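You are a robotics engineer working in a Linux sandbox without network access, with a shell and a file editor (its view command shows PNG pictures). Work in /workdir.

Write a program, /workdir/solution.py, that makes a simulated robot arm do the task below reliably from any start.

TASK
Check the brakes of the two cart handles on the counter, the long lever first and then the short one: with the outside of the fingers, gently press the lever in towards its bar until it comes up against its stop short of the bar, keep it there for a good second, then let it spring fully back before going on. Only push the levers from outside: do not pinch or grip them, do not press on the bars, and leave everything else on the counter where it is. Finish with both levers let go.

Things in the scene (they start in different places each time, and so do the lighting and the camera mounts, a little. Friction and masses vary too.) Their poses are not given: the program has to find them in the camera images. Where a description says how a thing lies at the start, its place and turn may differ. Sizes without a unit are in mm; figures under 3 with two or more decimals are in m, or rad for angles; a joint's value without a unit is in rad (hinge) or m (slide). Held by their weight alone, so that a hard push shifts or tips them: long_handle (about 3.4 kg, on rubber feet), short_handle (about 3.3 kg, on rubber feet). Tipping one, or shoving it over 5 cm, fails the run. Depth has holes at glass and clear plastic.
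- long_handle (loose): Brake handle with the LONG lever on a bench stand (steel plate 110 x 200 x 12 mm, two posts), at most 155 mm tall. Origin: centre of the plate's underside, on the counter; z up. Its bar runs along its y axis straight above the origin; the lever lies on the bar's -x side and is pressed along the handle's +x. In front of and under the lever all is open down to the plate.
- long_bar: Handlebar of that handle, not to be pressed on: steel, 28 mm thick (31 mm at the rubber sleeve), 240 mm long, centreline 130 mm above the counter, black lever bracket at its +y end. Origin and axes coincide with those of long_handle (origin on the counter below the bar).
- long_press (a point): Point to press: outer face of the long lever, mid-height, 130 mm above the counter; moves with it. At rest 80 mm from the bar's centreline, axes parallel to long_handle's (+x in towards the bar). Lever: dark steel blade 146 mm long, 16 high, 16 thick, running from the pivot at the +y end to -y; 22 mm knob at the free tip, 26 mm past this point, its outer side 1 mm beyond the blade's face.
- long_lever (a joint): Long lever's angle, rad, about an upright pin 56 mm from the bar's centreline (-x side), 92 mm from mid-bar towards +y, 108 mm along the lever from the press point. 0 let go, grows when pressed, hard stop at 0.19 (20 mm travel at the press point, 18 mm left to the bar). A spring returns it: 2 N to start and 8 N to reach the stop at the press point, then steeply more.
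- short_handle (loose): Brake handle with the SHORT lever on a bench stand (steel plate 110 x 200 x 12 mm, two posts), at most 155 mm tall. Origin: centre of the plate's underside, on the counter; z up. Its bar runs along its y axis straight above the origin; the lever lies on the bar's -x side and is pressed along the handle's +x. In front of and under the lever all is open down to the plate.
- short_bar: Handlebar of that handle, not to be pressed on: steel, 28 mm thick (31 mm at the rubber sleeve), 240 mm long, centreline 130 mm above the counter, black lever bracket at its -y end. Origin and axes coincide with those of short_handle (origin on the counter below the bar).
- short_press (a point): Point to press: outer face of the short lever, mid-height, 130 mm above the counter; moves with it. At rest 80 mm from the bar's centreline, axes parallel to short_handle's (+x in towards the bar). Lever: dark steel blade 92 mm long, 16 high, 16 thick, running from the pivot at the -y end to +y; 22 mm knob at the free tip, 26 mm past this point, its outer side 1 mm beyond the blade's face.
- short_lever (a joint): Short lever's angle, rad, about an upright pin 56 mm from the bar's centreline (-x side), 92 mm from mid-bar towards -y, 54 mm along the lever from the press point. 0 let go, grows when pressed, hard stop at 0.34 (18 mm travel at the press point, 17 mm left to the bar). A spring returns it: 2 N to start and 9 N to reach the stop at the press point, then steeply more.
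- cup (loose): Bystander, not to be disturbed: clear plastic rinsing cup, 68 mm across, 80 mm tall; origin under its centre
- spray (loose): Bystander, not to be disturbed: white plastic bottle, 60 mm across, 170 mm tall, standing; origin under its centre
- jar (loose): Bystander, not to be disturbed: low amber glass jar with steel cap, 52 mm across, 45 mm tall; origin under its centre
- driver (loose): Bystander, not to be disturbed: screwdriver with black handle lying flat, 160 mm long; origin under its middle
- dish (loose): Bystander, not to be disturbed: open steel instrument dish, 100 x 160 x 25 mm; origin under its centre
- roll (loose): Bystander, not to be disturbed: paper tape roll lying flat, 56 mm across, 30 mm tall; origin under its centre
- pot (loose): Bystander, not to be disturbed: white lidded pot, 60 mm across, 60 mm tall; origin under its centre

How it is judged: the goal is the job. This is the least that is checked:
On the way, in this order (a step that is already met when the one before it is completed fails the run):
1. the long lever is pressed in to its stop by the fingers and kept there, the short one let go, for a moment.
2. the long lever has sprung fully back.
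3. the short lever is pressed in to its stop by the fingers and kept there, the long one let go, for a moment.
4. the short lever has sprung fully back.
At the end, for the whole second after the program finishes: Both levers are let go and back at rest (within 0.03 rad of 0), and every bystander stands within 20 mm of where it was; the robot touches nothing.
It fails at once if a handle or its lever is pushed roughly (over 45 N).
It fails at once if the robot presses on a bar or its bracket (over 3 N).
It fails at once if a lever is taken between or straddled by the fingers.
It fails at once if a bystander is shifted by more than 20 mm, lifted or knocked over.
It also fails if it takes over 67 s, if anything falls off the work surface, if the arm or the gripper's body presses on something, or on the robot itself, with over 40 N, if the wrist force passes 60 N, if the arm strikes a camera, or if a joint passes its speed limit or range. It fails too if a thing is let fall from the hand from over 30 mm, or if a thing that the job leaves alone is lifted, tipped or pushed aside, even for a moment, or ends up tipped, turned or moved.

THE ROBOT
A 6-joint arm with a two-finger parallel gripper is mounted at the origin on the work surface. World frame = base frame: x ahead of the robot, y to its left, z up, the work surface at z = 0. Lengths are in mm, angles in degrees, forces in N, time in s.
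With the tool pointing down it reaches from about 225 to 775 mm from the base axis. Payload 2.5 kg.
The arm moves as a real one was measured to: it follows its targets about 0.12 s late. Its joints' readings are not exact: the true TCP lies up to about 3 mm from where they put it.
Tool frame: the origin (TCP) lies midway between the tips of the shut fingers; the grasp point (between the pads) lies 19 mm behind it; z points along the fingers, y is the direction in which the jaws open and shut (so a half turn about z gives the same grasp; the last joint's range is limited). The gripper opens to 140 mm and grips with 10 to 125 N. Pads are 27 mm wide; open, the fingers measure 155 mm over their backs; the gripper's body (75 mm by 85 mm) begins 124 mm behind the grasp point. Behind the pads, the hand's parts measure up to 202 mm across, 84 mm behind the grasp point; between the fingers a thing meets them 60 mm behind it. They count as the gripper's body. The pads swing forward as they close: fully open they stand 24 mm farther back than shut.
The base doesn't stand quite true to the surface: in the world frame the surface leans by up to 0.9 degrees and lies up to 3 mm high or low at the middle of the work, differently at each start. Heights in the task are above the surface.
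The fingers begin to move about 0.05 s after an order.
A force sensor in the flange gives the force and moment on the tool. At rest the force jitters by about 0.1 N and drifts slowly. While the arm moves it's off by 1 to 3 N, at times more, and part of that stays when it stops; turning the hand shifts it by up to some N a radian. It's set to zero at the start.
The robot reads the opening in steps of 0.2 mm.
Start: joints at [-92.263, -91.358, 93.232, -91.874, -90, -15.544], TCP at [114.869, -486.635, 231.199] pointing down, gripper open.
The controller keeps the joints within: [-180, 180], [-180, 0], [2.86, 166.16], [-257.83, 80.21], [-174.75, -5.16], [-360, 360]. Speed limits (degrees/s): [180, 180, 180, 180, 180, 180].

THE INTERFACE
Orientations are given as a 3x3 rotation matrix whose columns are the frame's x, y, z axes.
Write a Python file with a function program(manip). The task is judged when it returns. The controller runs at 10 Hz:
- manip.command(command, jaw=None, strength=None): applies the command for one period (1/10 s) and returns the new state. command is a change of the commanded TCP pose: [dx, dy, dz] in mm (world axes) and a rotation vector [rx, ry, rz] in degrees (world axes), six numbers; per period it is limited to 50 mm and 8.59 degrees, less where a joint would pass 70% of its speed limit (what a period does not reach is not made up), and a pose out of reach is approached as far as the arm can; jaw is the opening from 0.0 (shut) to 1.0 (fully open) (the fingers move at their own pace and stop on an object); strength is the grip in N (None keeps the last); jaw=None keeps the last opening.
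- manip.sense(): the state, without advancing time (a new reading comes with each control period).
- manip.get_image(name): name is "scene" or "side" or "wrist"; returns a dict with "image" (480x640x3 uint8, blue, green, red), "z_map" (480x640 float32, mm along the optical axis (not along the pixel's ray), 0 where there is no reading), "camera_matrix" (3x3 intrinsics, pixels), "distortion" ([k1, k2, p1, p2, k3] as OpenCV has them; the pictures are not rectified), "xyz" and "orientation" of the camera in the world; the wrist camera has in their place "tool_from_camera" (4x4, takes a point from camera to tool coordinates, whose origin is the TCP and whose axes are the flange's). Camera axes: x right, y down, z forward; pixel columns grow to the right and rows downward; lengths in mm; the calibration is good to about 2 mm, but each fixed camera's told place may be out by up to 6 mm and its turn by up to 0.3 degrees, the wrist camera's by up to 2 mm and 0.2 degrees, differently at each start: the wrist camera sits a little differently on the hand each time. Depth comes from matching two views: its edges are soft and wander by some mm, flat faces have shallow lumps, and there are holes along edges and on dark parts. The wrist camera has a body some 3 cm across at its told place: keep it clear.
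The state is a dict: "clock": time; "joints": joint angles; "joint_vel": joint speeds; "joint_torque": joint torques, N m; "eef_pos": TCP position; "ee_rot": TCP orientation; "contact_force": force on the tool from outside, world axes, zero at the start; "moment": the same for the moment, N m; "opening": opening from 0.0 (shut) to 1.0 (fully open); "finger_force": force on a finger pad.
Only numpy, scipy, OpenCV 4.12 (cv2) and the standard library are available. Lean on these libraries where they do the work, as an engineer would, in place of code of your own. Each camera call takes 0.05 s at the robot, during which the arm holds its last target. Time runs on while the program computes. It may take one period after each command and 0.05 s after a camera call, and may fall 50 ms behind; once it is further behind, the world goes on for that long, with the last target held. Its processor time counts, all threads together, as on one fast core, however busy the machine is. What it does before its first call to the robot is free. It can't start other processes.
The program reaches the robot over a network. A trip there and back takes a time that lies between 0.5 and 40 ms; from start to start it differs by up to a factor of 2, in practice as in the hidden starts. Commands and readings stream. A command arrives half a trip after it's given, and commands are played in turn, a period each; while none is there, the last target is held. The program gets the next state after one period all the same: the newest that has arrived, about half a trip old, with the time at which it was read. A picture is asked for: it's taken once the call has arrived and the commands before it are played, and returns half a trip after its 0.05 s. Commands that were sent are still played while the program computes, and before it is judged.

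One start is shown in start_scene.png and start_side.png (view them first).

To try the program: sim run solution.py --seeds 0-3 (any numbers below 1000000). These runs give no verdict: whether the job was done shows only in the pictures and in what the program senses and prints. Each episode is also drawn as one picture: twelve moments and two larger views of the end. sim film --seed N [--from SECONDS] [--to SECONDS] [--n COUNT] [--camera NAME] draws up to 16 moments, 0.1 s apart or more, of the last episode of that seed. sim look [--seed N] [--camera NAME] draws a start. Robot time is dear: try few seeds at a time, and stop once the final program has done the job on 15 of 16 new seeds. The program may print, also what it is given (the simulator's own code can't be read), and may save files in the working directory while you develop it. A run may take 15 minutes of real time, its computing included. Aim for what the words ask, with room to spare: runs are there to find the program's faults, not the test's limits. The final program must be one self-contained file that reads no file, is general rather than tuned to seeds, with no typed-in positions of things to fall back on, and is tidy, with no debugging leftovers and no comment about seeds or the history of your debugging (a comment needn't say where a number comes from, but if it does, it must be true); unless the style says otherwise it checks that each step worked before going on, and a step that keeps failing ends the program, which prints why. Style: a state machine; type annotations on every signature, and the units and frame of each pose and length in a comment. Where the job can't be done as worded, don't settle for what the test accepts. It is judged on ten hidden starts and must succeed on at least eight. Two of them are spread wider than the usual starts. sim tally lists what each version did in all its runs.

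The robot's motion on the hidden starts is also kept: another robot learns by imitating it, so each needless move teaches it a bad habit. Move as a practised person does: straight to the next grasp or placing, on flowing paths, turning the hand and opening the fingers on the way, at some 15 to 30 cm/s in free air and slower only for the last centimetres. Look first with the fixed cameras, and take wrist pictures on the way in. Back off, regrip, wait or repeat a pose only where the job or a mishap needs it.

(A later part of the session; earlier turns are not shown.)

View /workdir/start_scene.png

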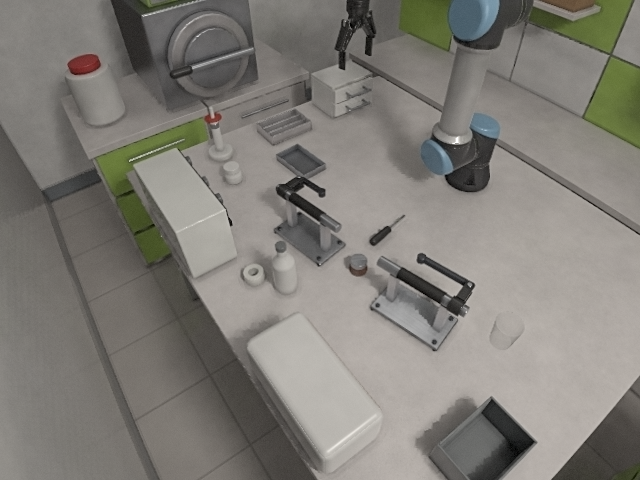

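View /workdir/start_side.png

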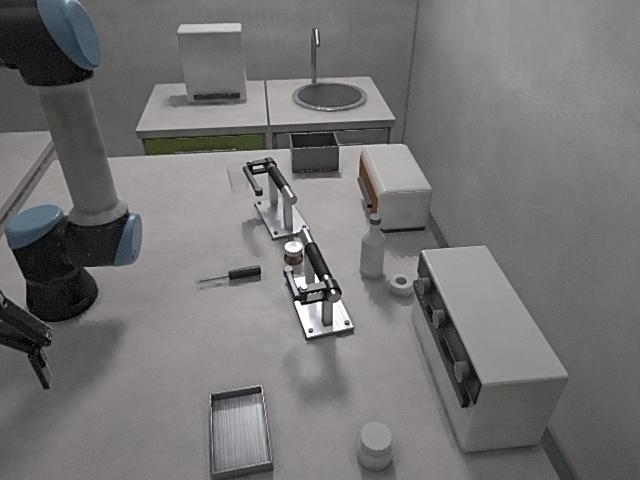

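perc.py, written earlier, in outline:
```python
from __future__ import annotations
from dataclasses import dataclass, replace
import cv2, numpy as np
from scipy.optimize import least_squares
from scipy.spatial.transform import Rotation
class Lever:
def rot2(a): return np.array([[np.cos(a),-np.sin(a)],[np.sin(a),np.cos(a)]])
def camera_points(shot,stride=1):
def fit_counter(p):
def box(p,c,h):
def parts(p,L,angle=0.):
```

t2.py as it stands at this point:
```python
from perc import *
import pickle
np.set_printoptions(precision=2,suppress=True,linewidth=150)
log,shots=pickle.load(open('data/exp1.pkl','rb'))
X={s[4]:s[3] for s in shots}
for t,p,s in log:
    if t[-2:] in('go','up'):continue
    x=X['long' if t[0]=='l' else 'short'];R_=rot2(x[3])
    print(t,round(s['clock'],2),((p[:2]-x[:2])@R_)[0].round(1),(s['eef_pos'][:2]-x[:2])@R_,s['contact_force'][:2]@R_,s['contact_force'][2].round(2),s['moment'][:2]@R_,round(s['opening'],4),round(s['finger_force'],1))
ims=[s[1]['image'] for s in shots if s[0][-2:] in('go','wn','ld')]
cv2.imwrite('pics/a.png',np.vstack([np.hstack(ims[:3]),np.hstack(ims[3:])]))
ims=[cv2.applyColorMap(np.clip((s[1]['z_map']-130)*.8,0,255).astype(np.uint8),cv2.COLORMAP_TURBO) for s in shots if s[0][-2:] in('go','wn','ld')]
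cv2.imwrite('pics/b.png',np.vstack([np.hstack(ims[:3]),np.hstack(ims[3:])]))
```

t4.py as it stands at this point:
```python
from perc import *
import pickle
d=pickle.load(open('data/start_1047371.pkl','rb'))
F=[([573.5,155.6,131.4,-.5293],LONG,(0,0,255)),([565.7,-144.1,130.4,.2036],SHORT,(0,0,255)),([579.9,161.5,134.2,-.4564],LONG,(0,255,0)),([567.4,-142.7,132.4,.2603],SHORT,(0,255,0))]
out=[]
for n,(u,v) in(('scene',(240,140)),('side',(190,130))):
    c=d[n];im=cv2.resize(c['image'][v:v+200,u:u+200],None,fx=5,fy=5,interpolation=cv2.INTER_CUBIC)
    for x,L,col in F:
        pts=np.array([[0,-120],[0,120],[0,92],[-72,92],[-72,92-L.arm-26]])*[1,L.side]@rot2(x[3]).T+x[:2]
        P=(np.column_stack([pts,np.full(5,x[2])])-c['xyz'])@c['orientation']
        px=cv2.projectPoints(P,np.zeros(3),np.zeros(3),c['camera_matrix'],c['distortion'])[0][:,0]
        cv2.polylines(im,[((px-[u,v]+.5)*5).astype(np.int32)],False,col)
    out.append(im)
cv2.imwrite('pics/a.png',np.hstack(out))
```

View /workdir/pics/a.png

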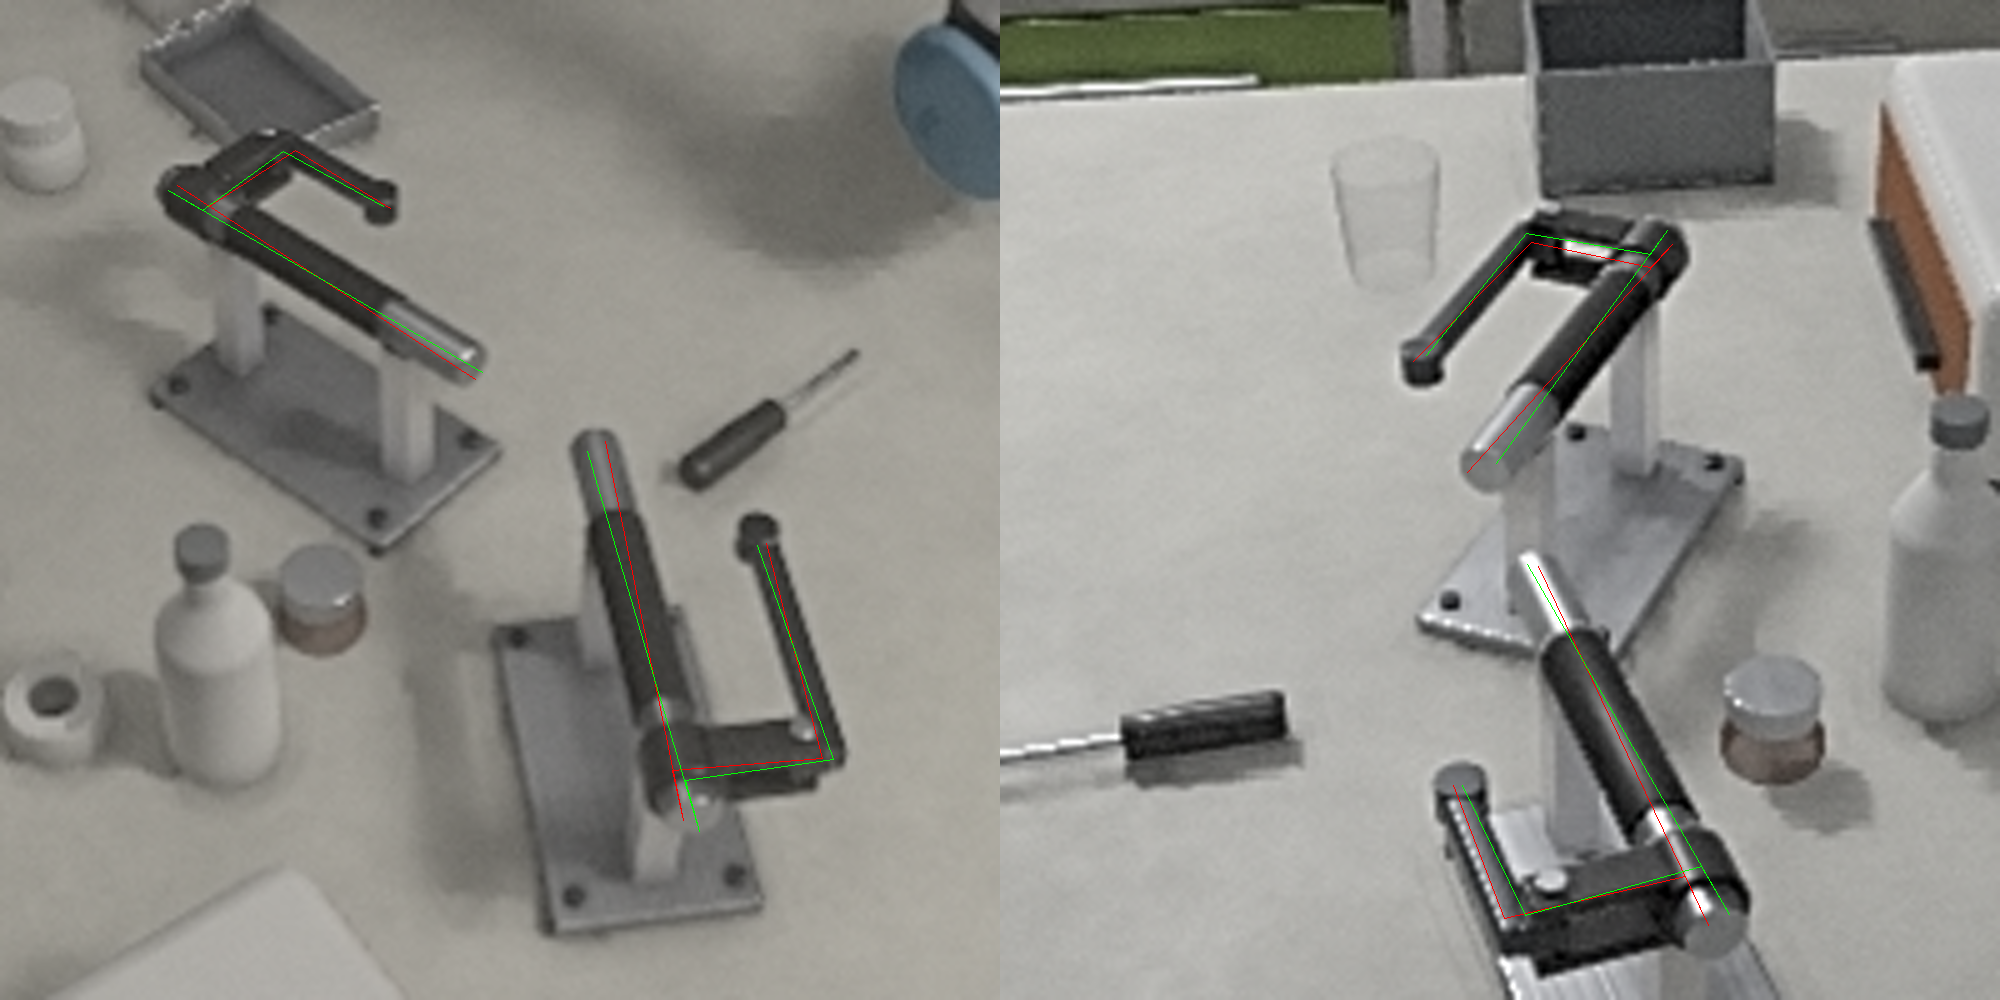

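```bash
cd /workdir; cat > t5.py <<'E'
from perc import *
import pickle
log,shots=pickle.load(open('data/exp1.pkl','rb'))
d=pickle.load(open('data/start_1047371.pkl','rb'))
def put(im,p,ch):
    p=p[(p[:,2]>122)&(p[:,2]<160)|(p[:,2]>38)&(p[:,2]<55)]
    for q in p: cv2.circle(im,(int(900-3*q[1]),int(2250-3*q[0])),1,ch,-1)
ims=[]
im=np.zeros((900,1800,3),np.uint8)
for t,c,s,x,n in shots:
    if t[-2:]!='go':continue
    T=c['tool_from_camera']
    put(im,(camera_points(c)@T[:3,:3].T+T[:3,3])@s['ee_rot'].T+s['eef_pos'],(0,120,0) if n=='long' else (130,0,0))
for n,ch in(('scene',(0,0,255)),('side',(255,255,255))):
    i2=im.copy();put(i2,camera_points(d[n])@d[n]['orientation'].T+d[n]['xyz'],ch);ims.append(i2)
cv2.imwrite('pics/a.png',np.vstack(ims))
E
python3 t5.py
```

View /workdir/pics/a.png

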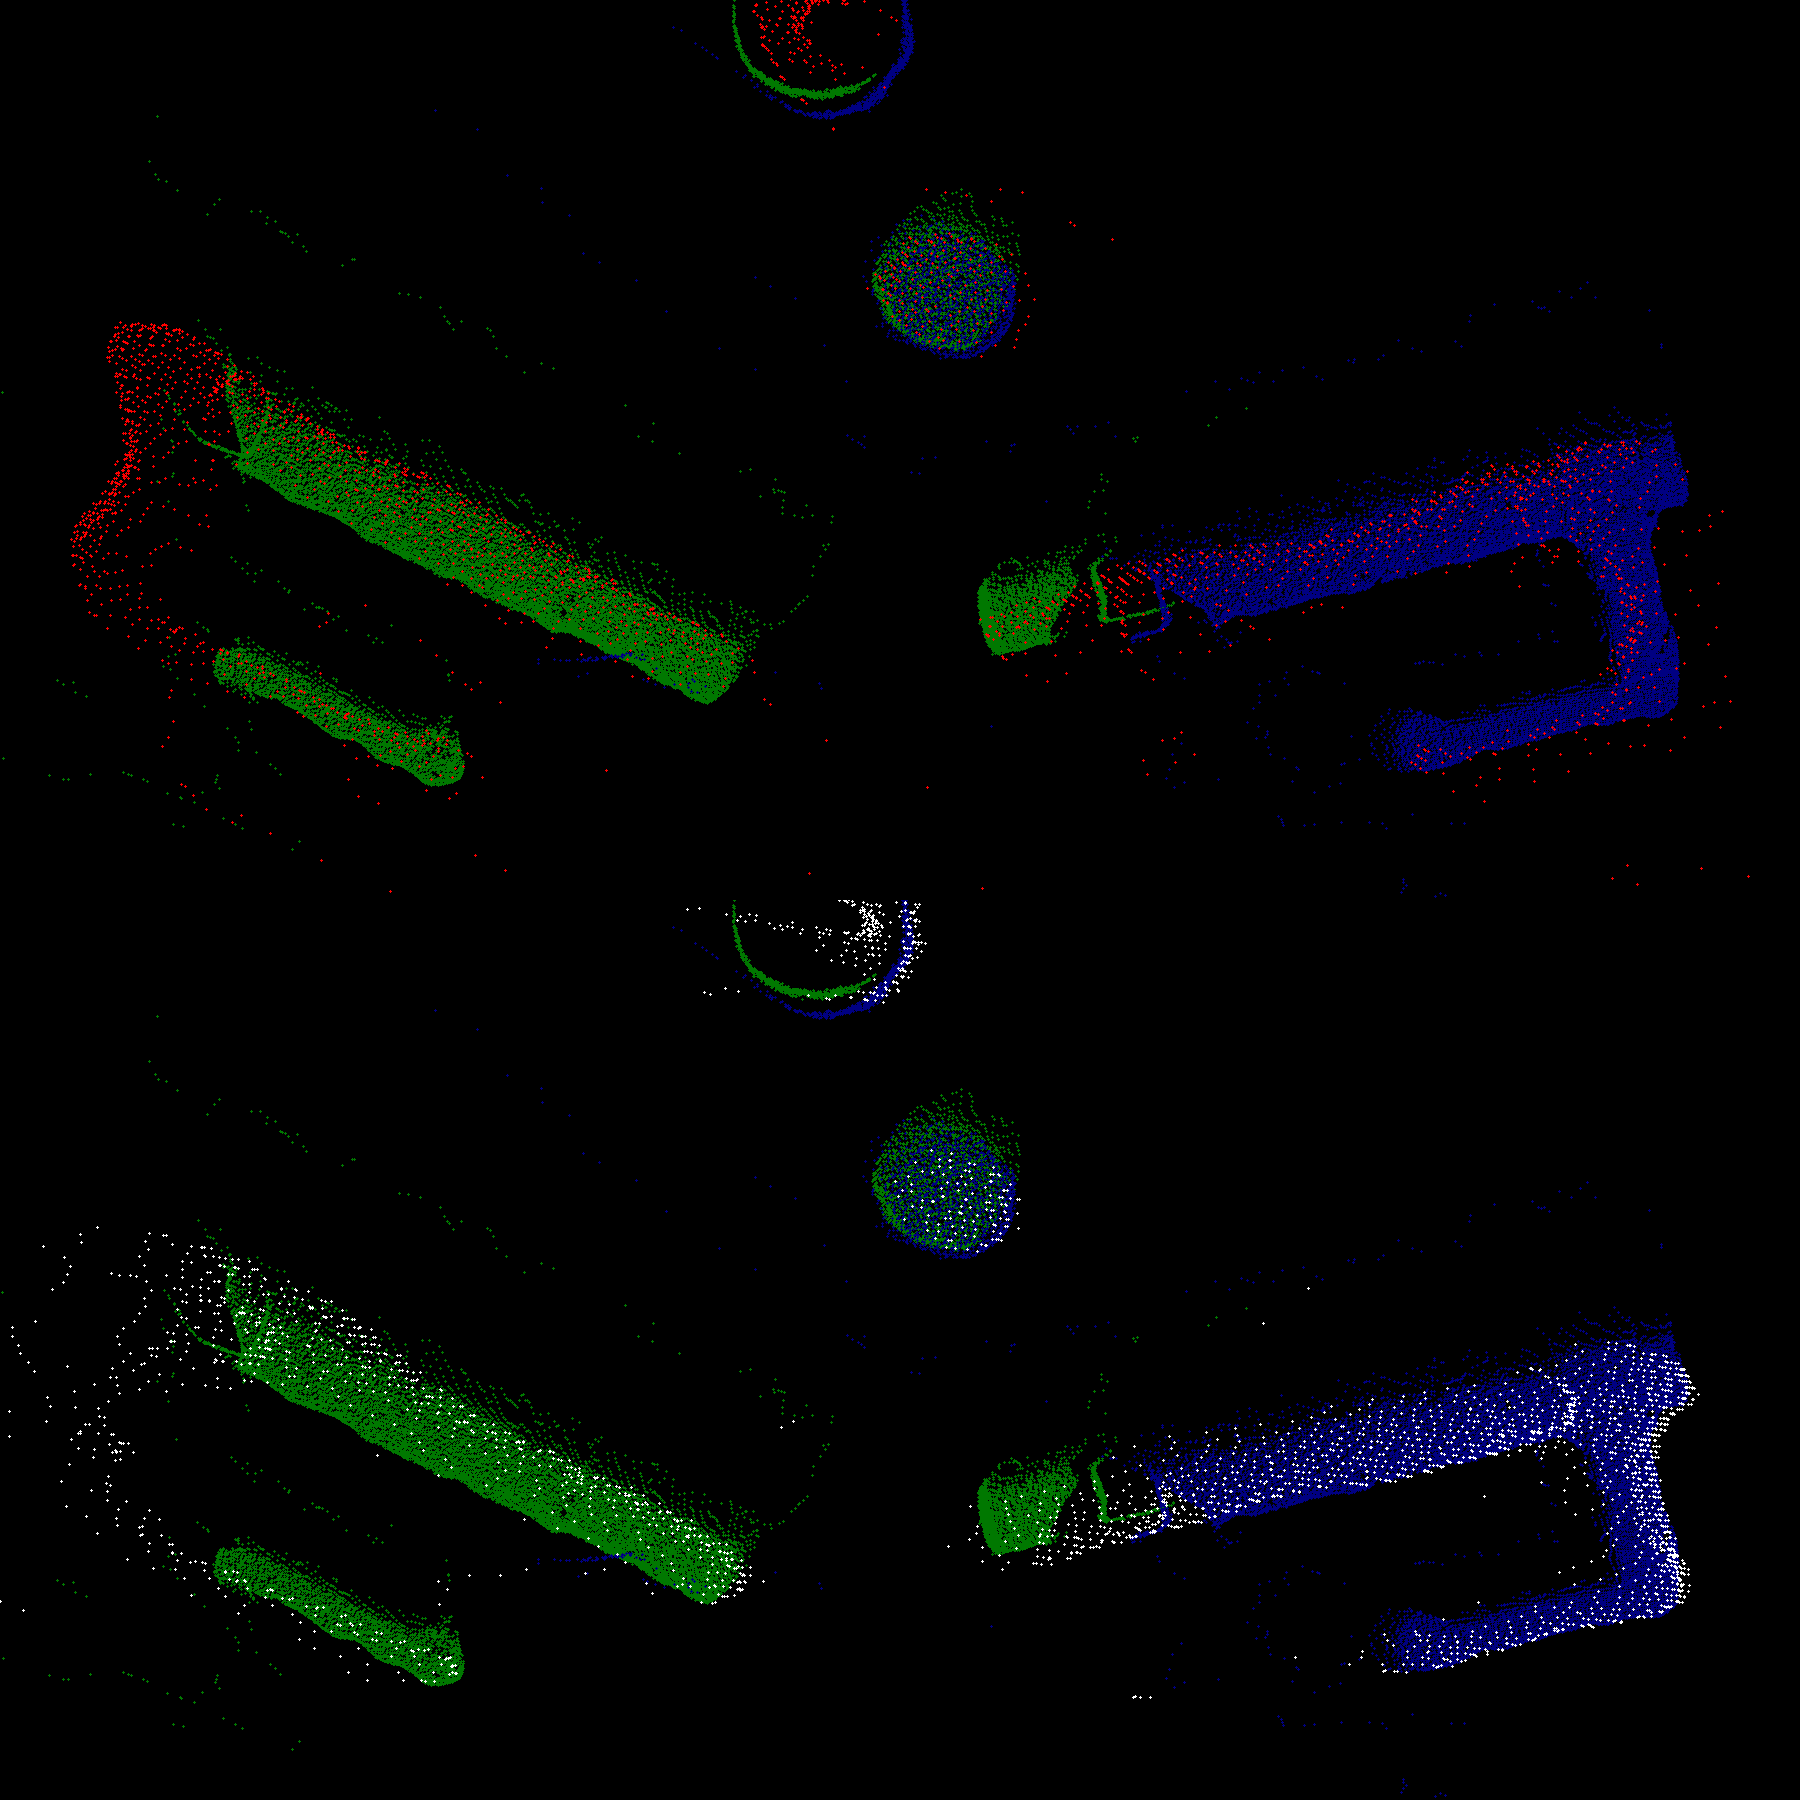

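```bash
cd /workdir; cat > solution.py <<'E'
"""Check two brake levers: press each to its stop with the back of the shut fingers.

The fixed cameras find the handles, a wrist picture on the way down sharpens each
pose, the stop is found by feel, and a wrist picture on the way up confirms that
the lever has sprung back.

Units: mm, rad, N and s, unless a comment says otherwise.
World frame: the robot's base, z up.
Handle frame: origin at mid-bar on the bar's centreline, x in from the lever towards
the bar, y along the bar, z up.
Hand pose: [x, y, z, yaw] of the TCP in the world frame. The tool points down and
yaw is the heading of its -y axis, which is the way the back of a finger faces.
"""
from __future__ import annotations

from dataclasses import dataclass
from enum import Enum, auto
from typing import Any, Callable

import cv2
import numpy as np
from scipy.optimize import least_squares
from scipy.stats import siegelslopes

Array = np.ndarray

# Handle, mm, handle frame; y is given with the bracket at the +y end.
BAR_HEIGHT = 130.0                      # centreline above the counter
BAR_HALF_LENGTH = 120.0
PIVOT = np.array([-56.0, 92.0])         # the lever's pin
FACE_OFFSET = 24.0                      # from the pin out to the lever's outer face
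KNOB_OFFSET = 26.0                      # from the press point along to the knob

# Hand.
PERIOD = 0.1                            # s
GRIP = 60.0                             # N, keeps the shut fingers stiff
FINGER_BACK = 8.0                       # mm from the TCP to a finger's back, tool y
FINGER_HALF_WIDTH = 13.5                # mm, tool x
SENSOR_ARM = 0.325                      # m from the force sensor down to the contact
TOE_IN = np.radians(4.0)                # turn that makes the knob-side edge bear

# Motion.
CRUISE_HEIGHT = 85.0                    # mm, TCP above the bar's centreline
PRESS_DEPTH = 15.0                      # mm, TCP below the lever's mid-height
STANDOFF = 18.0                         # mm from finger to lever going down and up
CRUISE_SPEED = 270.0                    # mm/s
TURN_SPEED = 1.0                        # rad/s
LIFT_SPEED = 170.0                      # mm/s
PRESS_SPEED = 28.0                      # mm/s
CREEP_SPEED = 3.0                       # mm/s, onto the stop
CREEP_LENGTH = 2.0                      # mm before the expected stop
RELEASE_SPEED = 45.0                    # mm/s
HOLD_TIME = 1.5                         # s

# Feel.
TOUCH_FORCE = 1.2                       # N, the finger is on the lever
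STOP_EXCESS = 0.8                       # N above the spring's force: on the stop
HOLD_EXCESS = 2.0                       # N above the spring's force while holding
FORCE_LIMIT = 13.0                      # N, about what starts to rock a stand
BUMP_FORCE = 10.0                       # N of upward force on the way down
STOP_WINDOW = 6.0                       # mm either side of the expected stop
YIELD_GAIN = 0.04                       # mm per period for each N of force error

# Sight.
CELL = 6.0                              # mm, cell of the top-view map
MAP_X = np.arange(0.0, 950.0, CELL)     # mm, world frame, cell edges over the reach
MAP_Y = np.arange(-800.0, 800.0, CELL)
MIN_MATCH = 0.7                         # template score, 1 is perfect
REST_ANGLE = 0.06                       # rad, the most a lever at rest may seem turned

MAX_TRIES = 3


class StepFailed(Exception):
    """A step did not do what it should; the message says how."""


@dataclass(frozen=True)
class Lever:
    name: str
    side: float                         # +1: bracket at the handle's +y end, -1: at -y
    arm: float                          # mm along the lever from pin to press point
    stop: float                         # rad

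    @property
    def travel(self) -> float:
        """Arc of the press point from rest to the stop, mm."""
        return self.arm * self.stop


LEVERS = (Lever("long", 1.0, 108.0, 0.19), Lever("short", -1.0, 54.0, 0.34))


def turn(angle: float) -> Array:
    """2x2 rotation about z by an angle in rad."""
    c, s = np.cos(angle), np.sin(angle)
    return np.array([[c, -s], [s, c]])


@dataclass(frozen=True)
class Handle:
    lever: Lever
    origin: Array                       # mm, world frame: mid-bar on the centreline
    yaw: float                          # rad, world heading of the handle's +x

    def local(self, points: Array) -> Array:
        """Take Nx3 points (mm) from the world frame to the handle frame."""
        offset = points - self.origin
        return np.column_stack([offset[:, :2] @ turn(self.yaw), offset[:, 2]])

    def lever_axes(self, travel: float) -> Array:
        """World xy columns [inwards, along +y] of the lever pressed by travel mm."""
        return turn(self.yaw + self.lever.side * max(travel, 0.0) / self.lever.arm)

    def hand_pose(self, travel: float, height: float = -PRESS_DEPTH,
                  slide: float = 0.0) -> Array:
        """Hand pose (mm, rad, world frame) with a finger's back on the press point.

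        travel: mm the lever is pressed in; if negative, the gap to the lever at rest.
        height: mm of the TCP above the bar's centreline.
        slide: mm of shift along the lever, towards the handle's +y.
        """
        side, axes = self.lever.side, self.lever_axes(travel)
        out = FACE_OFFSET + FINGER_BACK + FINGER_HALF_WIDTH * np.sin(TOE_IN)
        pin = self.origin[:2] + turn(self.yaw) @ (PIVOT * [1.0, side])
        xy = pin + axes @ [min(travel, 0.0) - out, slide - side * self.lever.arm]
        yaw = np.arctan2(axes[1, 0], axes[0, 0]) + side * TOE_IN
        return np.array([*xy, self.origin[2] + height, yaw])


# ---------------------------------------------------------------------------- sight

def solid_distance(*outside: Array) -> Array:
    """Signed distance (mm) to a solid, from how far points lie outside each bound."""
    stacked = np.stack(outside)
    return (np.sqrt((np.maximum(stacked, 0.0) ** 2).sum(axis=0))
            + np.minimum(stacked.max(axis=0), 0.0))


def part_distances(points: Array, lever: Lever, angle: float = 0.0) -> Array:
    """Signed distances (3xN, mm) of handle-frame points to bar, bracket and lever."""
    x, y, z = points[:, 0], points[:, 1] * lever.side, points[:, 2]
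    radius, off_pin = np.hypot(x, z), np.abs(y - PIVOT[1])
    bar = solid_distance(radius - np.where(np.abs(y) < 60.0, 15.5, 14.0),
                         np.abs(y) - BAR_HALF_LENGTH)
    collar = solid_distance(radius - 19.0, off_pin - 15.0)
    fork = solid_distance(np.abs(x + 34.0) - 34.0, off_pin - 11.0, np.abs(z) - 18.0)
    u, v = ((np.column_stack([x, y]) - PIVOT) @ turn(angle)).T
    tip = lever.arm + KNOB_OFFSET
    blade = solid_distance(np.abs(u + FACE_OFFSET - 8.0) - 8.0,
                           np.maximum(v - 12.0, -tip - v), np.abs(z) - 8.0)
    knob = solid_distance(np.hypot(u + FACE_OFFSET - 10.0, v + tip) - 11.0,
                          np.abs(z) - 9.0)
    return np.stack([bar, np.minimum(collar, fork), np.minimum(blade, knob)])


def top_view_templates(lever: Lever) -> list[tuple[float, Array]]:
    """For each yaw (rad), a kernel that rewards the parts and punishes their surround."""
    cells = int(160.0 / CELL)
    grid = np.mgrid[-cells:cells + 1, -cells:cells + 1].reshape(2, -1).T * CELL
    templates = []
    for yaw in np.radians(np.arange(-180.0, 180.0, 6.0)):
        points = np.column_stack([grid @ turn(yaw), np.zeros(len(grid))])
        distances = part_distances(points, lever)
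        inside, nearest = distances < 0.0, distances.min(axis=0)
        surround = (nearest > 12.0) & (nearest < 35.0)
        kernel = np.array([0.45, 0.2, 0.35]) @ (inside / inside.sum(axis=1)[:, None])
        kernel -= 1.5 * surround / surround.sum()
        templates.append((yaw, kernel.reshape(2 * cells + 1, -1).astype(np.float32)))
    return templates


def depth_points(shot: dict[str, Any], rotation: Array, position: Array) -> Array:
    """World points (Nx3, mm) of a picture taken from this world camera pose (mm)."""
    stride = 2
    depth = shot["z_map"][::stride, ::stride]
    rows, cols = np.nonzero(depth)
    pixels = np.column_stack([cols, rows]).astype(np.float32) * stride
    if not len(pixels):
        raise StepFailed("a camera gave no depth")
    rays = cv2.undistortPoints(pixels[:, None], shot["camera_matrix"], shot["distortion"])
    rays = np.column_stack([rays[:, 0], np.ones(len(rays))])
    return (rays * depth[rows, cols, None]) @ rotation.T + position


def fit_counter(points: Array) -> Array:
    """The counter's plane [a, b, c], z = a x + b y + c, from world points (mm)."""
    reach = np.hypot(points[:, 0], points[:, 1])
    near = points[(points[:, 0] > 0.0) & (reach < 800.0) & (np.abs(points[:, 2]) < 30.0)]
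    if len(near) < 1000:
        raise StepFailed("the counter is not in view")
    near = near[::4]
    design = np.column_stack([near[:, :2], np.ones(len(near))])
    plane = np.array([0.0, 0.0, np.median(near[:, 2])])
    for band in (15.0, 8.0, 4.0):
        keep = np.abs(design @ plane - near[:, 2]) < band
        plane = np.linalg.lstsq(design[keep], near[keep, 2], rcond=None)[0]
    return plane


def match_handle(points: Array, lever: Lever,
                 templates: list[tuple[float, Array]]) -> tuple[Array, float]:
    """World xy (mm) and yaw (rad) of a handle among world points at bar height."""
    counts = np.histogram2d(points[:, 0], points[:, 1], [MAP_X, MAP_Y])[0]
    occupied = (counts > 0).astype(np.float32)
    matches = []
    for yaw, kernel in templates:
        scores = cv2.filter2D(occupied, -1, kernel, borderType=cv2.BORDER_CONSTANT)
        _, score, _, cell = cv2.minMaxLoc(scores)
        matches.append((score, yaw, cell))
    score, yaw, (col, row) = max(matches)
    if score < MIN_MATCH:
        raise StepFailed(f"no {lever.name} handle in view (best match {score:.2f})")
    return np.array([MAP_X[row], MAP_Y[col]]) + CELL / 2.0, yaw


def fit_handle(points: Array, guess: Handle) -> tuple[Handle, float]:
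    """Fit the handle's shape to close-up world points (mm); also its lever angle (rad)."""
    lever = guess.lever

    def distances(state: Array, cloud: Array) -> Array:
        local = Handle(lever, state[:3], state[3]).local(cloud)
        return part_distances(local, lever, state[4])

    def misfit(state: Array, cloud: Array) -> Array:
        return distances(state, cloud).min(axis=0)

    x, y, z = guess.local(points).T
    points = points[(np.abs(x + 35.0) < 70.0) & (np.abs(y) < 145.0) & (np.abs(z - 8.0) < 25.0)]
    points = points[::len(points) // 1500 + 1]
    state = np.array([*guess.origin, guess.yaw, 0.0])
    for gate in (20.0, 5.0):
        near = points[(np.abs(misfit(state, points)) < gate) & (points[:, 2] > state[2] - 5.0)]
        if len(near) < 200:
            raise StepFailed(f"the wrist camera does not see the {lever.name} handle")
        state = least_squares(misfit, state, args=(near,), loss="soft_l1", ftol=1e-3,
                              x_scale=[1.0, 1.0, 1.0, 0.01, 0.01], max_nfev=20).x
    on_bar, _, on_lever = (np.abs(distances(state, points)) < 2.0).sum(axis=1)
    if on_lever < 40 or on_bar < 0.25 * len(points):
        raise StepFailed(f"the wrist picture does not fit the {lever.name} handle")
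    return Handle(lever, state[:3], state[3]), state[4]


# --------------------------------------------------------------------------- motion

class Arm:
    """Plays strokes of the hand; strokes that overlap add up to one flowing path."""

    def __init__(self, manip: Any) -> None:
        self.manip = manip
        self.state = manip.sense()
        heading = -self.state["ee_rot"][:2, 1]
        # The hand pose last commanded and its change in each coming period (mm, rad, world).
        self.pose = np.array([*self.state["eef_pos"], np.arctan2(heading[1], heading[0])])
        self.steps = np.zeros((0, 4))

    def way_to(self, goal: Array) -> Array:
        """Change (mm, rad, world) from the end of the planned path to a hand pose."""
        way = goal - self.pose - self.steps.sum(axis=0)
        way[3] = (way[3] + np.pi / 2.0) % np.pi - np.pi / 2.0   # either finger will do
        return way

    def add_steps(self, steps: Array) -> None:
        """Lay per-period changes of the hand pose (mm, rad, world) over the plan."""
        missing = max(len(steps) - len(self.steps), 0)
        self.steps = np.vstack([self.steps, np.zeros((missing, 4))])
        self.steps[:len(steps)] += steps

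    def stroke(self, goal: Array, speed: float, ramp: int) -> None:
        """Start towards a hand pose at up to speed mm/s, easing over ramp periods."""
        way = self.way_to(goal)
        seconds = max(np.linalg.norm(way[:3]) / speed, abs(way[3]) / TURN_SPEED)
        self.add_steps(np.outer(eased_shares(seconds, ramp), way))

    def tick(self) -> None:
        """Play one period of the plan, with the fingers shut or shutting."""
        step = self.steps[:1].sum(axis=0)
        self.steps = self.steps[1:]
        self.pose = self.pose + step
        self.state = self.manip.command([*step[:3], 0.0, 0.0, np.degrees(step[3])],
                                        jaw=0.0, strength=GRIP)

    def play(self, leave: int = 0) -> None:
        """Play the plan until only leave periods of it remain."""
        while len(self.steps) > leave:
            self.tick()

    def track(self, goal: Array) -> None:
        """Shift the plan so that it ends at a hand pose, and play one period."""
        self.add_steps(self.way_to(goal)[None])
        self.tick()

    def halt(self) -> None:
        """Drop what is left of the plan."""
        self.steps = self.steps[:0]

    def lag(self) -> Array:
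        """World xy (mm) by which the TCP trails the end of the planned path."""
        return self.pose[:2] + self.steps[:, :2].sum(axis=0) - self.state["eef_pos"][:2]

    def level_force(self) -> Array:
        """World xy force (N) at the fingers, from the moment, which is the quieter signal."""
        moment = self.state["moment"]
        return np.array([-moment[1], moment[0]]) / SENSOR_ARM

    def wrist_points(self) -> Array:
        """World points (Nx3, mm) seen by the wrist camera; the hand moves on a period."""
        shot = self.manip.get_image("wrist")
        state = self.manip.sense()
        mount, rotation = shot["tool_from_camera"], state["ee_rot"]
        points = depth_points(shot, rotation @ mount[:3, :3],
                              rotation @ mount[:3, 3] + state["eef_pos"])
        self.tick()
        return points


def eased_shares(seconds: float, ramp: int) -> Array:
    """Share of a move made in each period: seconds at full speed, smoothed at both ends."""
    shares = np.convolve(np.ones(max(int(np.ceil(seconds / PERIOD)), 1)),
                         np.hanning(ramp + 2)[1:-1])
    return shares / shares.sum()


# -------------------------------------------------------------------- state machine

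class Step(Enum):
    SURVEY = auto()
    APPROACH = auto()
    PRESS = auto()
    HOLD = auto()
    RELEASE = auto()
    CONFIRM = auto()
    RECOVER = auto()
    DONE = auto()


class BrakeCheck:
    """Each step's method checks its own result and returns the next step."""

    def __init__(self, manip: Any) -> None:
        self.templates = {lever: top_view_templates(lever) for lever in LEVERS}
        self.manip = manip
        self.arm = Arm(manip)
        self.waiting = list(LEVERS)     # levers still to check, the current one first
        self.handles: dict[Lever, Handle] = {}
        self.lowered = False            # the hand is down beside the current lever
        self.travel = -STANDOFF         # mm commanded, as in Handle.hand_pose
        self.slide = 0.0                # mm commanded, as in Handle.hand_pose
        self.free_force = np.zeros(2)   # N, world xy, read just before touching
        self.spring = np.zeros(2)       # felt spring line: N/mm of travel, N at none

    @property
    def handle(self) -> Handle:
        return self.handles[self.waiting[0]]

    def run(self) -> None:
        actions: dict[Step, Callable[[], Step]] = {
            Step.SURVEY: self.survey, Step.APPROACH: self.approach,
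            Step.PRESS: self.press, Step.HOLD: self.hold, Step.RELEASE: self.release,
            Step.CONFIRM: self.confirm, Step.RECOVER: self.recover}
        failures = dict.fromkeys(LEVERS, 0)
        step = Step.SURVEY
        while step is not Step.DONE:
            try:
                step = actions[step]()
            except StepFailed as failure:
                print(f"{step.name} failed: {failure}")
                failures[self.waiting[0]] += 1
                if failures[self.waiting[0]] >= MAX_TRIES:
                    self.recover()
                    print(f"Giving up on the {self.waiting[0].name} lever: {failure}")
                    return
                step = Step.CONFIRM if step is Step.CONFIRM else Step.RECOVER
        self.arm.play()
        print("Both brakes checked.")

    def survey(self) -> Step:
        """Find the handles in a slice at bar height of the fixed cameras' depth."""
        slices, planes = [], []
        for name in ("scene", "side"):
            shot = self.manip.get_image(name)
            points = depth_points(shot, shot["orientation"], shot["xyz"])
            plane = fit_counter(points)
            height = points[:, 2] - points[:, :2] @ plane[:2] - plane[2] - BAR_HEIGHT
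            slices.append(points[(height > -12.0) & (height < 25.0)])
            planes.append(plane)
        for lever in self.waiting:
            xy, yaw = match_handle(np.vstack(slices), lever, self.templates[lever])
            z = np.mean(planes, axis=0) @ [*xy, 1.0] + BAR_HEIGHT
            self.handles[lever] = Handle(lever, np.array([*xy, z]), yaw)
        return Step.APPROACH

    def approach(self) -> Step:
        """Swing over and come down outside the lever, correcting from a wrist picture."""
        arm = self.arm
        arm.stroke(self.handle.hand_pose(-STANDOFF, CRUISE_HEIGHT), CRUISE_SPEED, ramp=6)
        arm.play(leave=2)
        arm.stroke(self.handle.hand_pose(-STANDOFF), LIFT_SPEED, ramp=6)
        self.lowered, self.travel, self.slide = True, -STANDOFF, 0.0
        arm.play(leave=len(arm.steps) - 3)
        weight = arm.state["contact_force"][2]
        handle, angle = fit_handle(arm.wrist_points(), self.handle)
        if abs(angle) > REST_ANGLE:
            raise StepFailed(f"the {handle.lever.name} lever is at {angle:.2f} rad, not at rest")
        self.handles[handle.lever] = handle
        arm.stroke(handle.hand_pose(-STANDOFF), 60.0, ramp=3)
        while len(arm.steps) > 2:
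            arm.tick()
            if arm.state["contact_force"][2] - weight > BUMP_FORCE:
                raise StepFailed("the fingers met something on the way down")
        if arm.state["opening"] > 0.02:
            raise StepFailed("the fingers are not shut")
        return Step.PRESS

    def push(self, advance: float) -> tuple[float, float]:
        """Go advance mm along the lever's arc; return measured travel (mm) and push (N)."""
        self.travel += advance
        self.arm.track(self.handle.hand_pose(self.travel, slide=self.slide))
        axes = self.handle.lever_axes(self.travel)
        inwards, along = (self.arm.level_force() - self.free_force) @ axes
        if -inwards > TOUCH_FORCE:      # give way to drag along the lever
            self.slide += float(np.clip(YIELD_GAIN * along, -0.3, 0.3))
        return self.travel - self.arm.lag() @ axes[:, 0], -inwards

    def press(self) -> Step:
        """Follow the lever in until the force climbs clear of the spring's line."""
        lever = self.handle.lever
        self.free_force = self.arm.level_force()
        free, felt = [], []
        speed = 0.0                     # mm/s
        while self.travel < lever.travel + STOP_WINDOW:
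            ahead = lever.travel - CREEP_LENGTH - self.travel
            speed = min(np.clip(4.0 * ahead, CREEP_SPEED, PRESS_SPEED), speed + 10.0)
            travel, force = self.push(speed * PERIOD)
            if force > FORCE_LIMIT:
                raise StepFailed(f"{force:.1f} N at {travel:.1f} mm on the {lever.name} lever")
            if travel < -STOP_WINDOW:
                free.append(self.arm.level_force())
                self.free_force = np.median(free[-4:], axis=0)
            elif force > TOUCH_FORCE:
                if len(felt) >= 4 and travel > lever.travel - STOP_WINDOW:
                    travels, forces = np.transpose(felt)
                    self.spring = np.array(siegelslopes(forces, travels))
                    if force - np.polyval(self.spring, travel) > STOP_EXCESS:
                        return Step.HOLD
                if not felt or travel - felt[-1][0] > 1.0:
                    felt.append((travel, force))
        raise StepFailed(f"felt no stop on the {lever.name} lever")

    def hold(self) -> Step:
        """Keep the lever on its stop with a little more than the spring's force."""
        advance, held = 0.0, 0
        periods = round(HOLD_TIME / PERIOD)
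        for _ in range(2 * periods):
            travel, force = self.push(advance)
            excess = force - np.polyval(self.spring, travel)
            held = held + 1 if excess > STOP_EXCESS else 0
            if held >= periods:
                print(f"{self.handle.lever.name} lever held on its stop: "
                      f"{travel:.1f} mm in, {force:.1f} N")
                return Step.RELEASE
            if self.travel > self.handle.lever.travel + STOP_WINDOW:
                break
            advance = float(np.clip(YIELD_GAIN * (HOLD_EXCESS - excess), -0.2, 0.2))
        raise StepFailed(f"the {self.handle.lever.name} lever did not stay on its stop")

    def release(self) -> Step:
        """Let the lever follow the finger back out, then start to rise."""
        way = -STANDOFF - self.travel
        if way < 0.0:
            shares = eased_shares(-way / RELEASE_SPEED, ramp=3)
            for share in shares[:-2]:
                self.push(way * share)
        self.travel, self.lowered = -STANDOFF, False
        self.arm.stroke(self.handle.hand_pose(-STANDOFF, CRUISE_HEIGHT), LIFT_SPEED, ramp=4)
        self.arm.play(leave=5)
        return Step.CONFIRM

    def confirm(self) -> Step:
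        """See on the way up that the lever is back at rest."""
        lever = self.handle.lever
        _, angle = fit_handle(self.arm.wrist_points(), self.handle)
        if abs(angle) > REST_ANGLE:
            for _ in range(round(1.0 / PERIOD)):
                self.arm.tick()
            raise StepFailed(f"the {lever.name} lever has not sprung back ({angle:.2f} rad)")
        print(f"{lever.name} lever sprung back: {angle:.3f} rad")
        self.waiting.pop(0)
        return Step.APPROACH if self.waiting else Step.DONE

    def recover(self) -> Step:
        """Get clear of the lever; look for the handles afresh only if they are unknown."""
        if self.lowered:
            self.arm.halt()
            self.release()
        self.arm.play()
        known = all(lever in self.handles for lever in self.waiting)
        return Step.APPROACH if known else Step.SURVEY


def program(manip: Any) -> None:
    BrakeCheck(manip).run()
E
cat > mkdev.sh <<'E'
cat solution.py > dev.py
cat >> dev.py <<'X'

import pickle as _p, time as _t
_prog=program; _fit=fit_handle; _push=BrakeCheck.push
LOG={'fit':[],'push':[],'cmd':[],'img':[]}
def fit_handle(points,guess):
    t=_t.process_time();r=_fit(points,guess);LOG['fit'].append((points[abs(points[:,2]-135)<50].astype(np.float32),guess.lever.name,guess.origin,guess.yaw,r[0].origin,r[0].yaw,r[1],_t.process_time()-t));return r
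def push(self,a):
    r=_push(self,a);ax=self.handle.lever_axes(self.travel)
    LOG['push'].append((self.handle.lever.name,self.arm.state['clock'],self.travel,*r,((self.arm.level_force()-self.free_force)@ax)[1],self.arm.state['contact_force'][2],self.slide,r[1]-np.polyval(self.spring,r[0])));return r
BrakeCheck.push=push
class W:
    def __init__(s,m):s.m=m
    def sense(s):return s.m.sense()
    def get_image(s,n):
        r=s.m.get_image(n);LOG['img'].append((n,r,s.m.sense()));return r
    def command(s,c,**k):
        r=s.m.command(c,**k);LOG['cmd'].append((c,r));return r
def program(m):
    try:_prog(W(m))
    finally:
        h=int(LOG['img'][0][1]['xyz'][0]*1000);_p.dump(LOG,open(f'data/run_{h}.pkl','wb'));print('log',h)
X
E
sh mkdev.sh
cat > t6.py <<'E'
from solution import *
import pickle,time,glob
class M:
    def __init__(s,d):s.d=d
    def sense(s):return s.d['state']
    def get_image(s,n):return s.d[n]
for f in sorted(glob.glob('data/start*')):
    b=BrakeCheck(M(pickle.load(open(f,'rb'))));t=time.process_time();b.survey();print(round(time.process_time()-t,2),[(h.origin.round(),np.degrees(h.yaw).round()) for h in b.handles.values()])
log,shots=pickle.load(open('data/exp1.pkl','rb'))
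X={s[4]:s[3] for s in shots};rng=np.random.default_rng(0)
for t,c,s,x,n in shots:
    if t[-2:] not in('go','up'):continue
    x=X[n];T=c['tool_from_camera'];L=LEVERS[n=='short']
    p=depth_points(c,s['ee_rot']@T[:3,:3],s['ee_rot']@T[:3,3]+s['eef_pos']);E=[];t0=time.process_time()
    for k in range(40):
        h,a=fit_handle(p,Handle(L,x[:3]+rng.uniform(-1,1,3)*[12,12,10],x[3]+rng.uniform(-.12,.12)))
        E.append([*Handle(L,x[:3],x[3]).local(h.origin[None])[0],np.degrees(h.yaw-x[3]),a*100])
    E=np.array(E);print(t,(time.process_time()-t0)/40,np.median(E,0).round(1),E.min(0).round(1),E.max(0).round(1))
E
OMP_NUM_THREADS=1 python3 t6.py
```

```text
0.42 [(array([633., 151., 136.]), np.float64(-24.0)), (array([ 549., -281.,  130.]), np.float64(-24.0))]
Traceback (most recent call last):
  File "/workdir/t6.py", line 8, in <module>
    b=BrakeCheck(M(pickle.load(open(f,'rb'))));t=time.process_time();b.survey();print(round(time.process_time()-t,2),[(h.origin.round(),np.degrees(h.yaw).round()) for h in b.handles.values()])
                                                                     ~~~~~~~~^^
  File "/workdir/solution.py", line 388, in survey
    xy, yaw = match_handle(np.vstack(slices), lever, self.templates[lever])
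              ~~~~~~~~~~~~^^^^^^^^^^^^^^^^^^^^^^^^^^^^^^^^^^^^^^^^^^^^^^^^^
  File "/workdir/solution.py", line 213, in match_handle
    raise StepFailed(f"no {lever.name} handle in view (best match {score:.2f})")
solution.StepFailed: no short handle in view (best match 0.69)
```

```bash
cd /workdir; python3 - <<'E'
s=open('solution.py').read()
s=s.replace('''def depth_points(shot: dict[str, Any], rotation: Array, position: Array) -> Array:
    """World points (Nx3, mm) of a picture taken from this world camera pose (mm)."""
    stride = 2
''','''def depth_points(shot: dict[str, Any], rotation: Array, position: Array,
                 stride: int = 1) -> Array:
    """World points (Nx3, mm) of a picture taken from this world camera pose (mm)."""
''').replace('''+ state["eef_pos"])
        self.tick()''','''+ state["eef_pos"], stride=2)
        self.tick()''').replace("near[::4]","near[::15]").replace('''    occupied = (counts > 0).astype(np.float32)
''','''    occupied = cv2.morphologyEx((counts > 0).astype(np.float32), cv2.MORPH_CLOSE,
                                cv2.getStructuringElement(cv2.MORPH_CROSS, (3, 3)))
''')
open('solution.py','w').write(s)
E
sed -i 's/^import pickle,time,glob/import pickle,time,glob,solution\ndef mx(m,*a):\n    if a: return max(m,*a)\n    b=max(m);print("   score",round(b[0],2),round(max(r[0] for r in m if abs(r[1]-b[1])>.5 or np.hypot(r[2][0]-b[2][0],r[2][1]-b[2][1])>8),2));return b\nsolution.max=mx/; s/+s\[.eef_pos.\]);E/+s["eef_pos"],2);E/' t6.py;  OMP_NUM_THREADS=1 python3 t6.py
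```

```text
   score 0.95 0.58
   score 0.96 0.64
0.66 [(array([633., 157., 136.]), np.float64(-24.0)), (array([ 549., -275.,  130.]), np.float64(-24.0))]
   score 0.91 0.69
   score 0.87 0.67
0.65 [(array([ 543., -203.,  121.]), np.float64(6.0)), (array([615., 139., 122.]), np.float64(-18.0))]
   score 0.93 0.62
   score 0.94 0.64
0.65 [(array([ 531., -119.,  129.]), np.float64(24.0)), (array([615., 289., 127.]), np.float64(-6.0))]
   score 0.89 0.63
   score 0.93 0.65
0.64 [(array([573., 157., 133.]), np.float64(-30.0)), (array([ 567., -149.,  130.]), np.float64(12.0))]
   score 0.92 0.59
   score 0.92 0.63
0.64 [(array([ 567., -269.,  130.]), np.float64(-12.0)), (array([591., 289., 137.]), np.float64(-24.0))]
   score 0.93 0.59
   score 0.91 0.64
0.64 [(array([609., 115., 135.]), np.float64(-24.0)), (array([ 627., -125.,  136.]), np.float64(-18.0))]
Traceback (most recent call last):
  File "/workdir/t6.py", line 20, in <module>
    h,a=fit_handle(p,Handle(L,x[:3]+rng.uniform(-1,1,3)*[12,12,10],x[3]+rng.uniform(-.12,.12)))
        ~~~~~~~~~~^^^^^^^^^^^^^^^^^^^^^^^^^^^^^^^^^^^^^^^^^^^^^^^^^^^^^^^^^^^^^^^^^^^^^^^^^^^^^
  File "/workdir/solution.py", line 241, in fit_handle
    raise StepFailed(f"the wrist picture does not fit the {lever.name} handle")
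solution.StepFailed: the wrist picture does not fit the long handle
```

```bash
cd /workdir; python3 - <<'E'
s=open('solution.py').read()
a=s.index('def fit_handle');b=s.index('# --------------------------------------------------------------------------- motion')
s=s[:a]+'''def align_to_bar(points: Array, guess: Handle, camera: Array) -> Handle:
    """Set a handle on the ridge of its bar, from world points and their camera (mm).

    The hand hides the far part of the bar, so only the end by the camera is used.
    """
    local = guess.local(points)
    bar = local[(np.abs(local[:, 0]) < 32.0) & (np.abs(local[:, 1]) < BAR_HALF_LENGTH + 20.0)]
    shaft = bar[bar[:, 1] * guess.lever.side < PIVOT[1] - 35.0]     # clear of the bracket
    if len(shaft) < 100:
        raise StepFailed(f"the wrist camera does not see the {guess.lever.name} handle")
    top = np.percentile(shaft[:, 2], 85)
    ridge = shaft[shaft[:, 2] > top - 5.0]
    slope, x = np.polyfit(ridge[:, 1], ridge[:, 0], 1)
    end = np.sign(guess.local(camera[None])[0, 1] + 1e-9)
    bar = bar[(bar[:, 2] > top - 10.0) & (np.abs(bar[:, 0] - x - slope * bar[:, 1]) < 12.0)]
    y = end * (np.percentile(end * bar[:, 1], 99) + 1.5 - BAR_HALF_LENGTH)
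    shift = [*turn(guess.yaw) @ [x + slope * y, y], top - SLEEVE_RADIUS]
    return Handle(guess.lever, guess.origin + shift, guess.yaw - np.arctan(slope))


def fit_handle(points: Array, camera: Array, guess: Handle) -> tuple[Handle, float]:
    """Fit a handle and its lever angle (rad) to world points seen from camera (mm, world)."""
    lever = guess.lever

    def distances(state: Array, cloud: Array) -> Array:
        local = Handle(lever, state[:3], state[3]).local(cloud)
        return part_distances(local, lever, state[4])

    def misfit(state: Array, cloud: Array) -> Array:
        return distances(state, cloud).min(axis=0)

    x, y, z = guess.local(points).T
    points = points[(np.abs(x + 35.0) < 70.0) & (np.abs(y) < 145.0) & (np.abs(z - 8.0) < 27.0)]
    start = align_to_bar(points, guess, camera)
    points = points[points[:, 2] > start.origin[2] - 2.0]
    points = points[::len(points) // 1500 + 1]
    angles = np.linspace(0.0, lever.stop, 7)
    states = [np.array([*start.origin, start.yaw, angle]) for angle in angles]
    state = min(states, key=lambda s: np.minimum(np.abs(misfit(s, points)), 5.0).sum())
    for gate in (10.0, 4.0):
        near = points[np.abs(misfit(state, points)) < gate]
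        state = least_squares(misfit, state, args=(near,), loss="soft_l1", ftol=1e-3,
                              x_scale=[1.0, 1.0, 1.0, 0.01, 0.01], max_nfev=15).x
    on_bar, _, on_lever = (np.abs(distances(state, points)) < 2.0).mean(axis=1)
    if on_lever < 0.05 or on_bar < 0.25:
        raise StepFailed(f"the wrist picture does not fit the {lever.name} handle")
    return Handle(lever, state[:3], state[3]), state[4]


'''+s[b:]
s=s.replace("BAR_HALF_LENGTH = 120.0\n","BAR_HALF_LENGTH = 120.0\nSLEEVE_RADIUS = 15.5\n").replace("< 60.0, 15.5, 14.0","< 60.0, SLEEVE_RADIUS, 14.0")
a=s.index('    def wrist_points');b=s.index('def eased_shares')
s=s[:a]+'''    def look_at(self, guess: Handle) -> tuple[Handle, float]:
        """A handle and its lever angle (rad) from a wrist picture, taken in passing."""
        shot = self.manip.get_image("wrist")
        state = self.manip.sense()
        self.tick()                     # the hand moves on while the picture is worked out
        mount, rotation = shot["tool_from_camera"], state["ee_rot"]
        camera = rotation @ mount[:3, 3] + state["eef_pos"]     # mm, world frame
        points = depth_points(shot, rotation @ mount[:3, :3], camera, stride=2)
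        return fit_handle(points, camera, guess)


'''+s[b:]
s=s.replace("fit_handle(arm.wrist_points(), self.handle)","arm.look_at(self.handle)").replace("fit_handle(self.arm.wrist_points(), self.handle)","self.arm.look_at(self.handle)")
s=s.replace("MIN_MATCH = 0.7 ","MIN_MATCH = 0.72")
open('solution.py','w').write(s)
E
sed -i 's/fit_handle(points,guess)/fit_handle(points,cam,guess)/; s/_fit(points,guess)/_fit(points,cam,guess)/' mkdev.sh; sh mkdev.sh
sed -i 's/fit_handle(p,/fit_handle(p,s["ee_rot"]@T[:3,3]+s["eef_pos"],/; s/data\/start\*/data\/none*/' t6.py;  OMP_NUM_THREADS=1 python3 t6.py
```

```text
longgo 0.0219073245 [ 0.2  0.2 -0.1 -0.7  1. ] [ 0.2 -0.5 -0.1 -0.7  0.8] [ 0.2  0.5 -0.1 -0.7  1.1]
longup 0.016232925825000005 [ 0.2 -0.3  0.  -0.9  1.3] [ 0.1 -0.8 -0.  -1.  -0.7] [ 0.2  0.   0.1 -0.8  1.5]
shortgo 0.017019695275000003 [-0.5 -1.7 -1.6 -0.9  1.8] [-0.6 -1.8 -1.6 -1.   0.9] [-0.4 -1.6 -1.6 -0.8  2.2]
shortup 0.01896333025 [-0.2 -2.7 -1.6  0.2  1.9] [-0.3 -2.9 -1.6  0.2  1. ] [-0.1 -2.6 -1.6  0.3  2.1]
```

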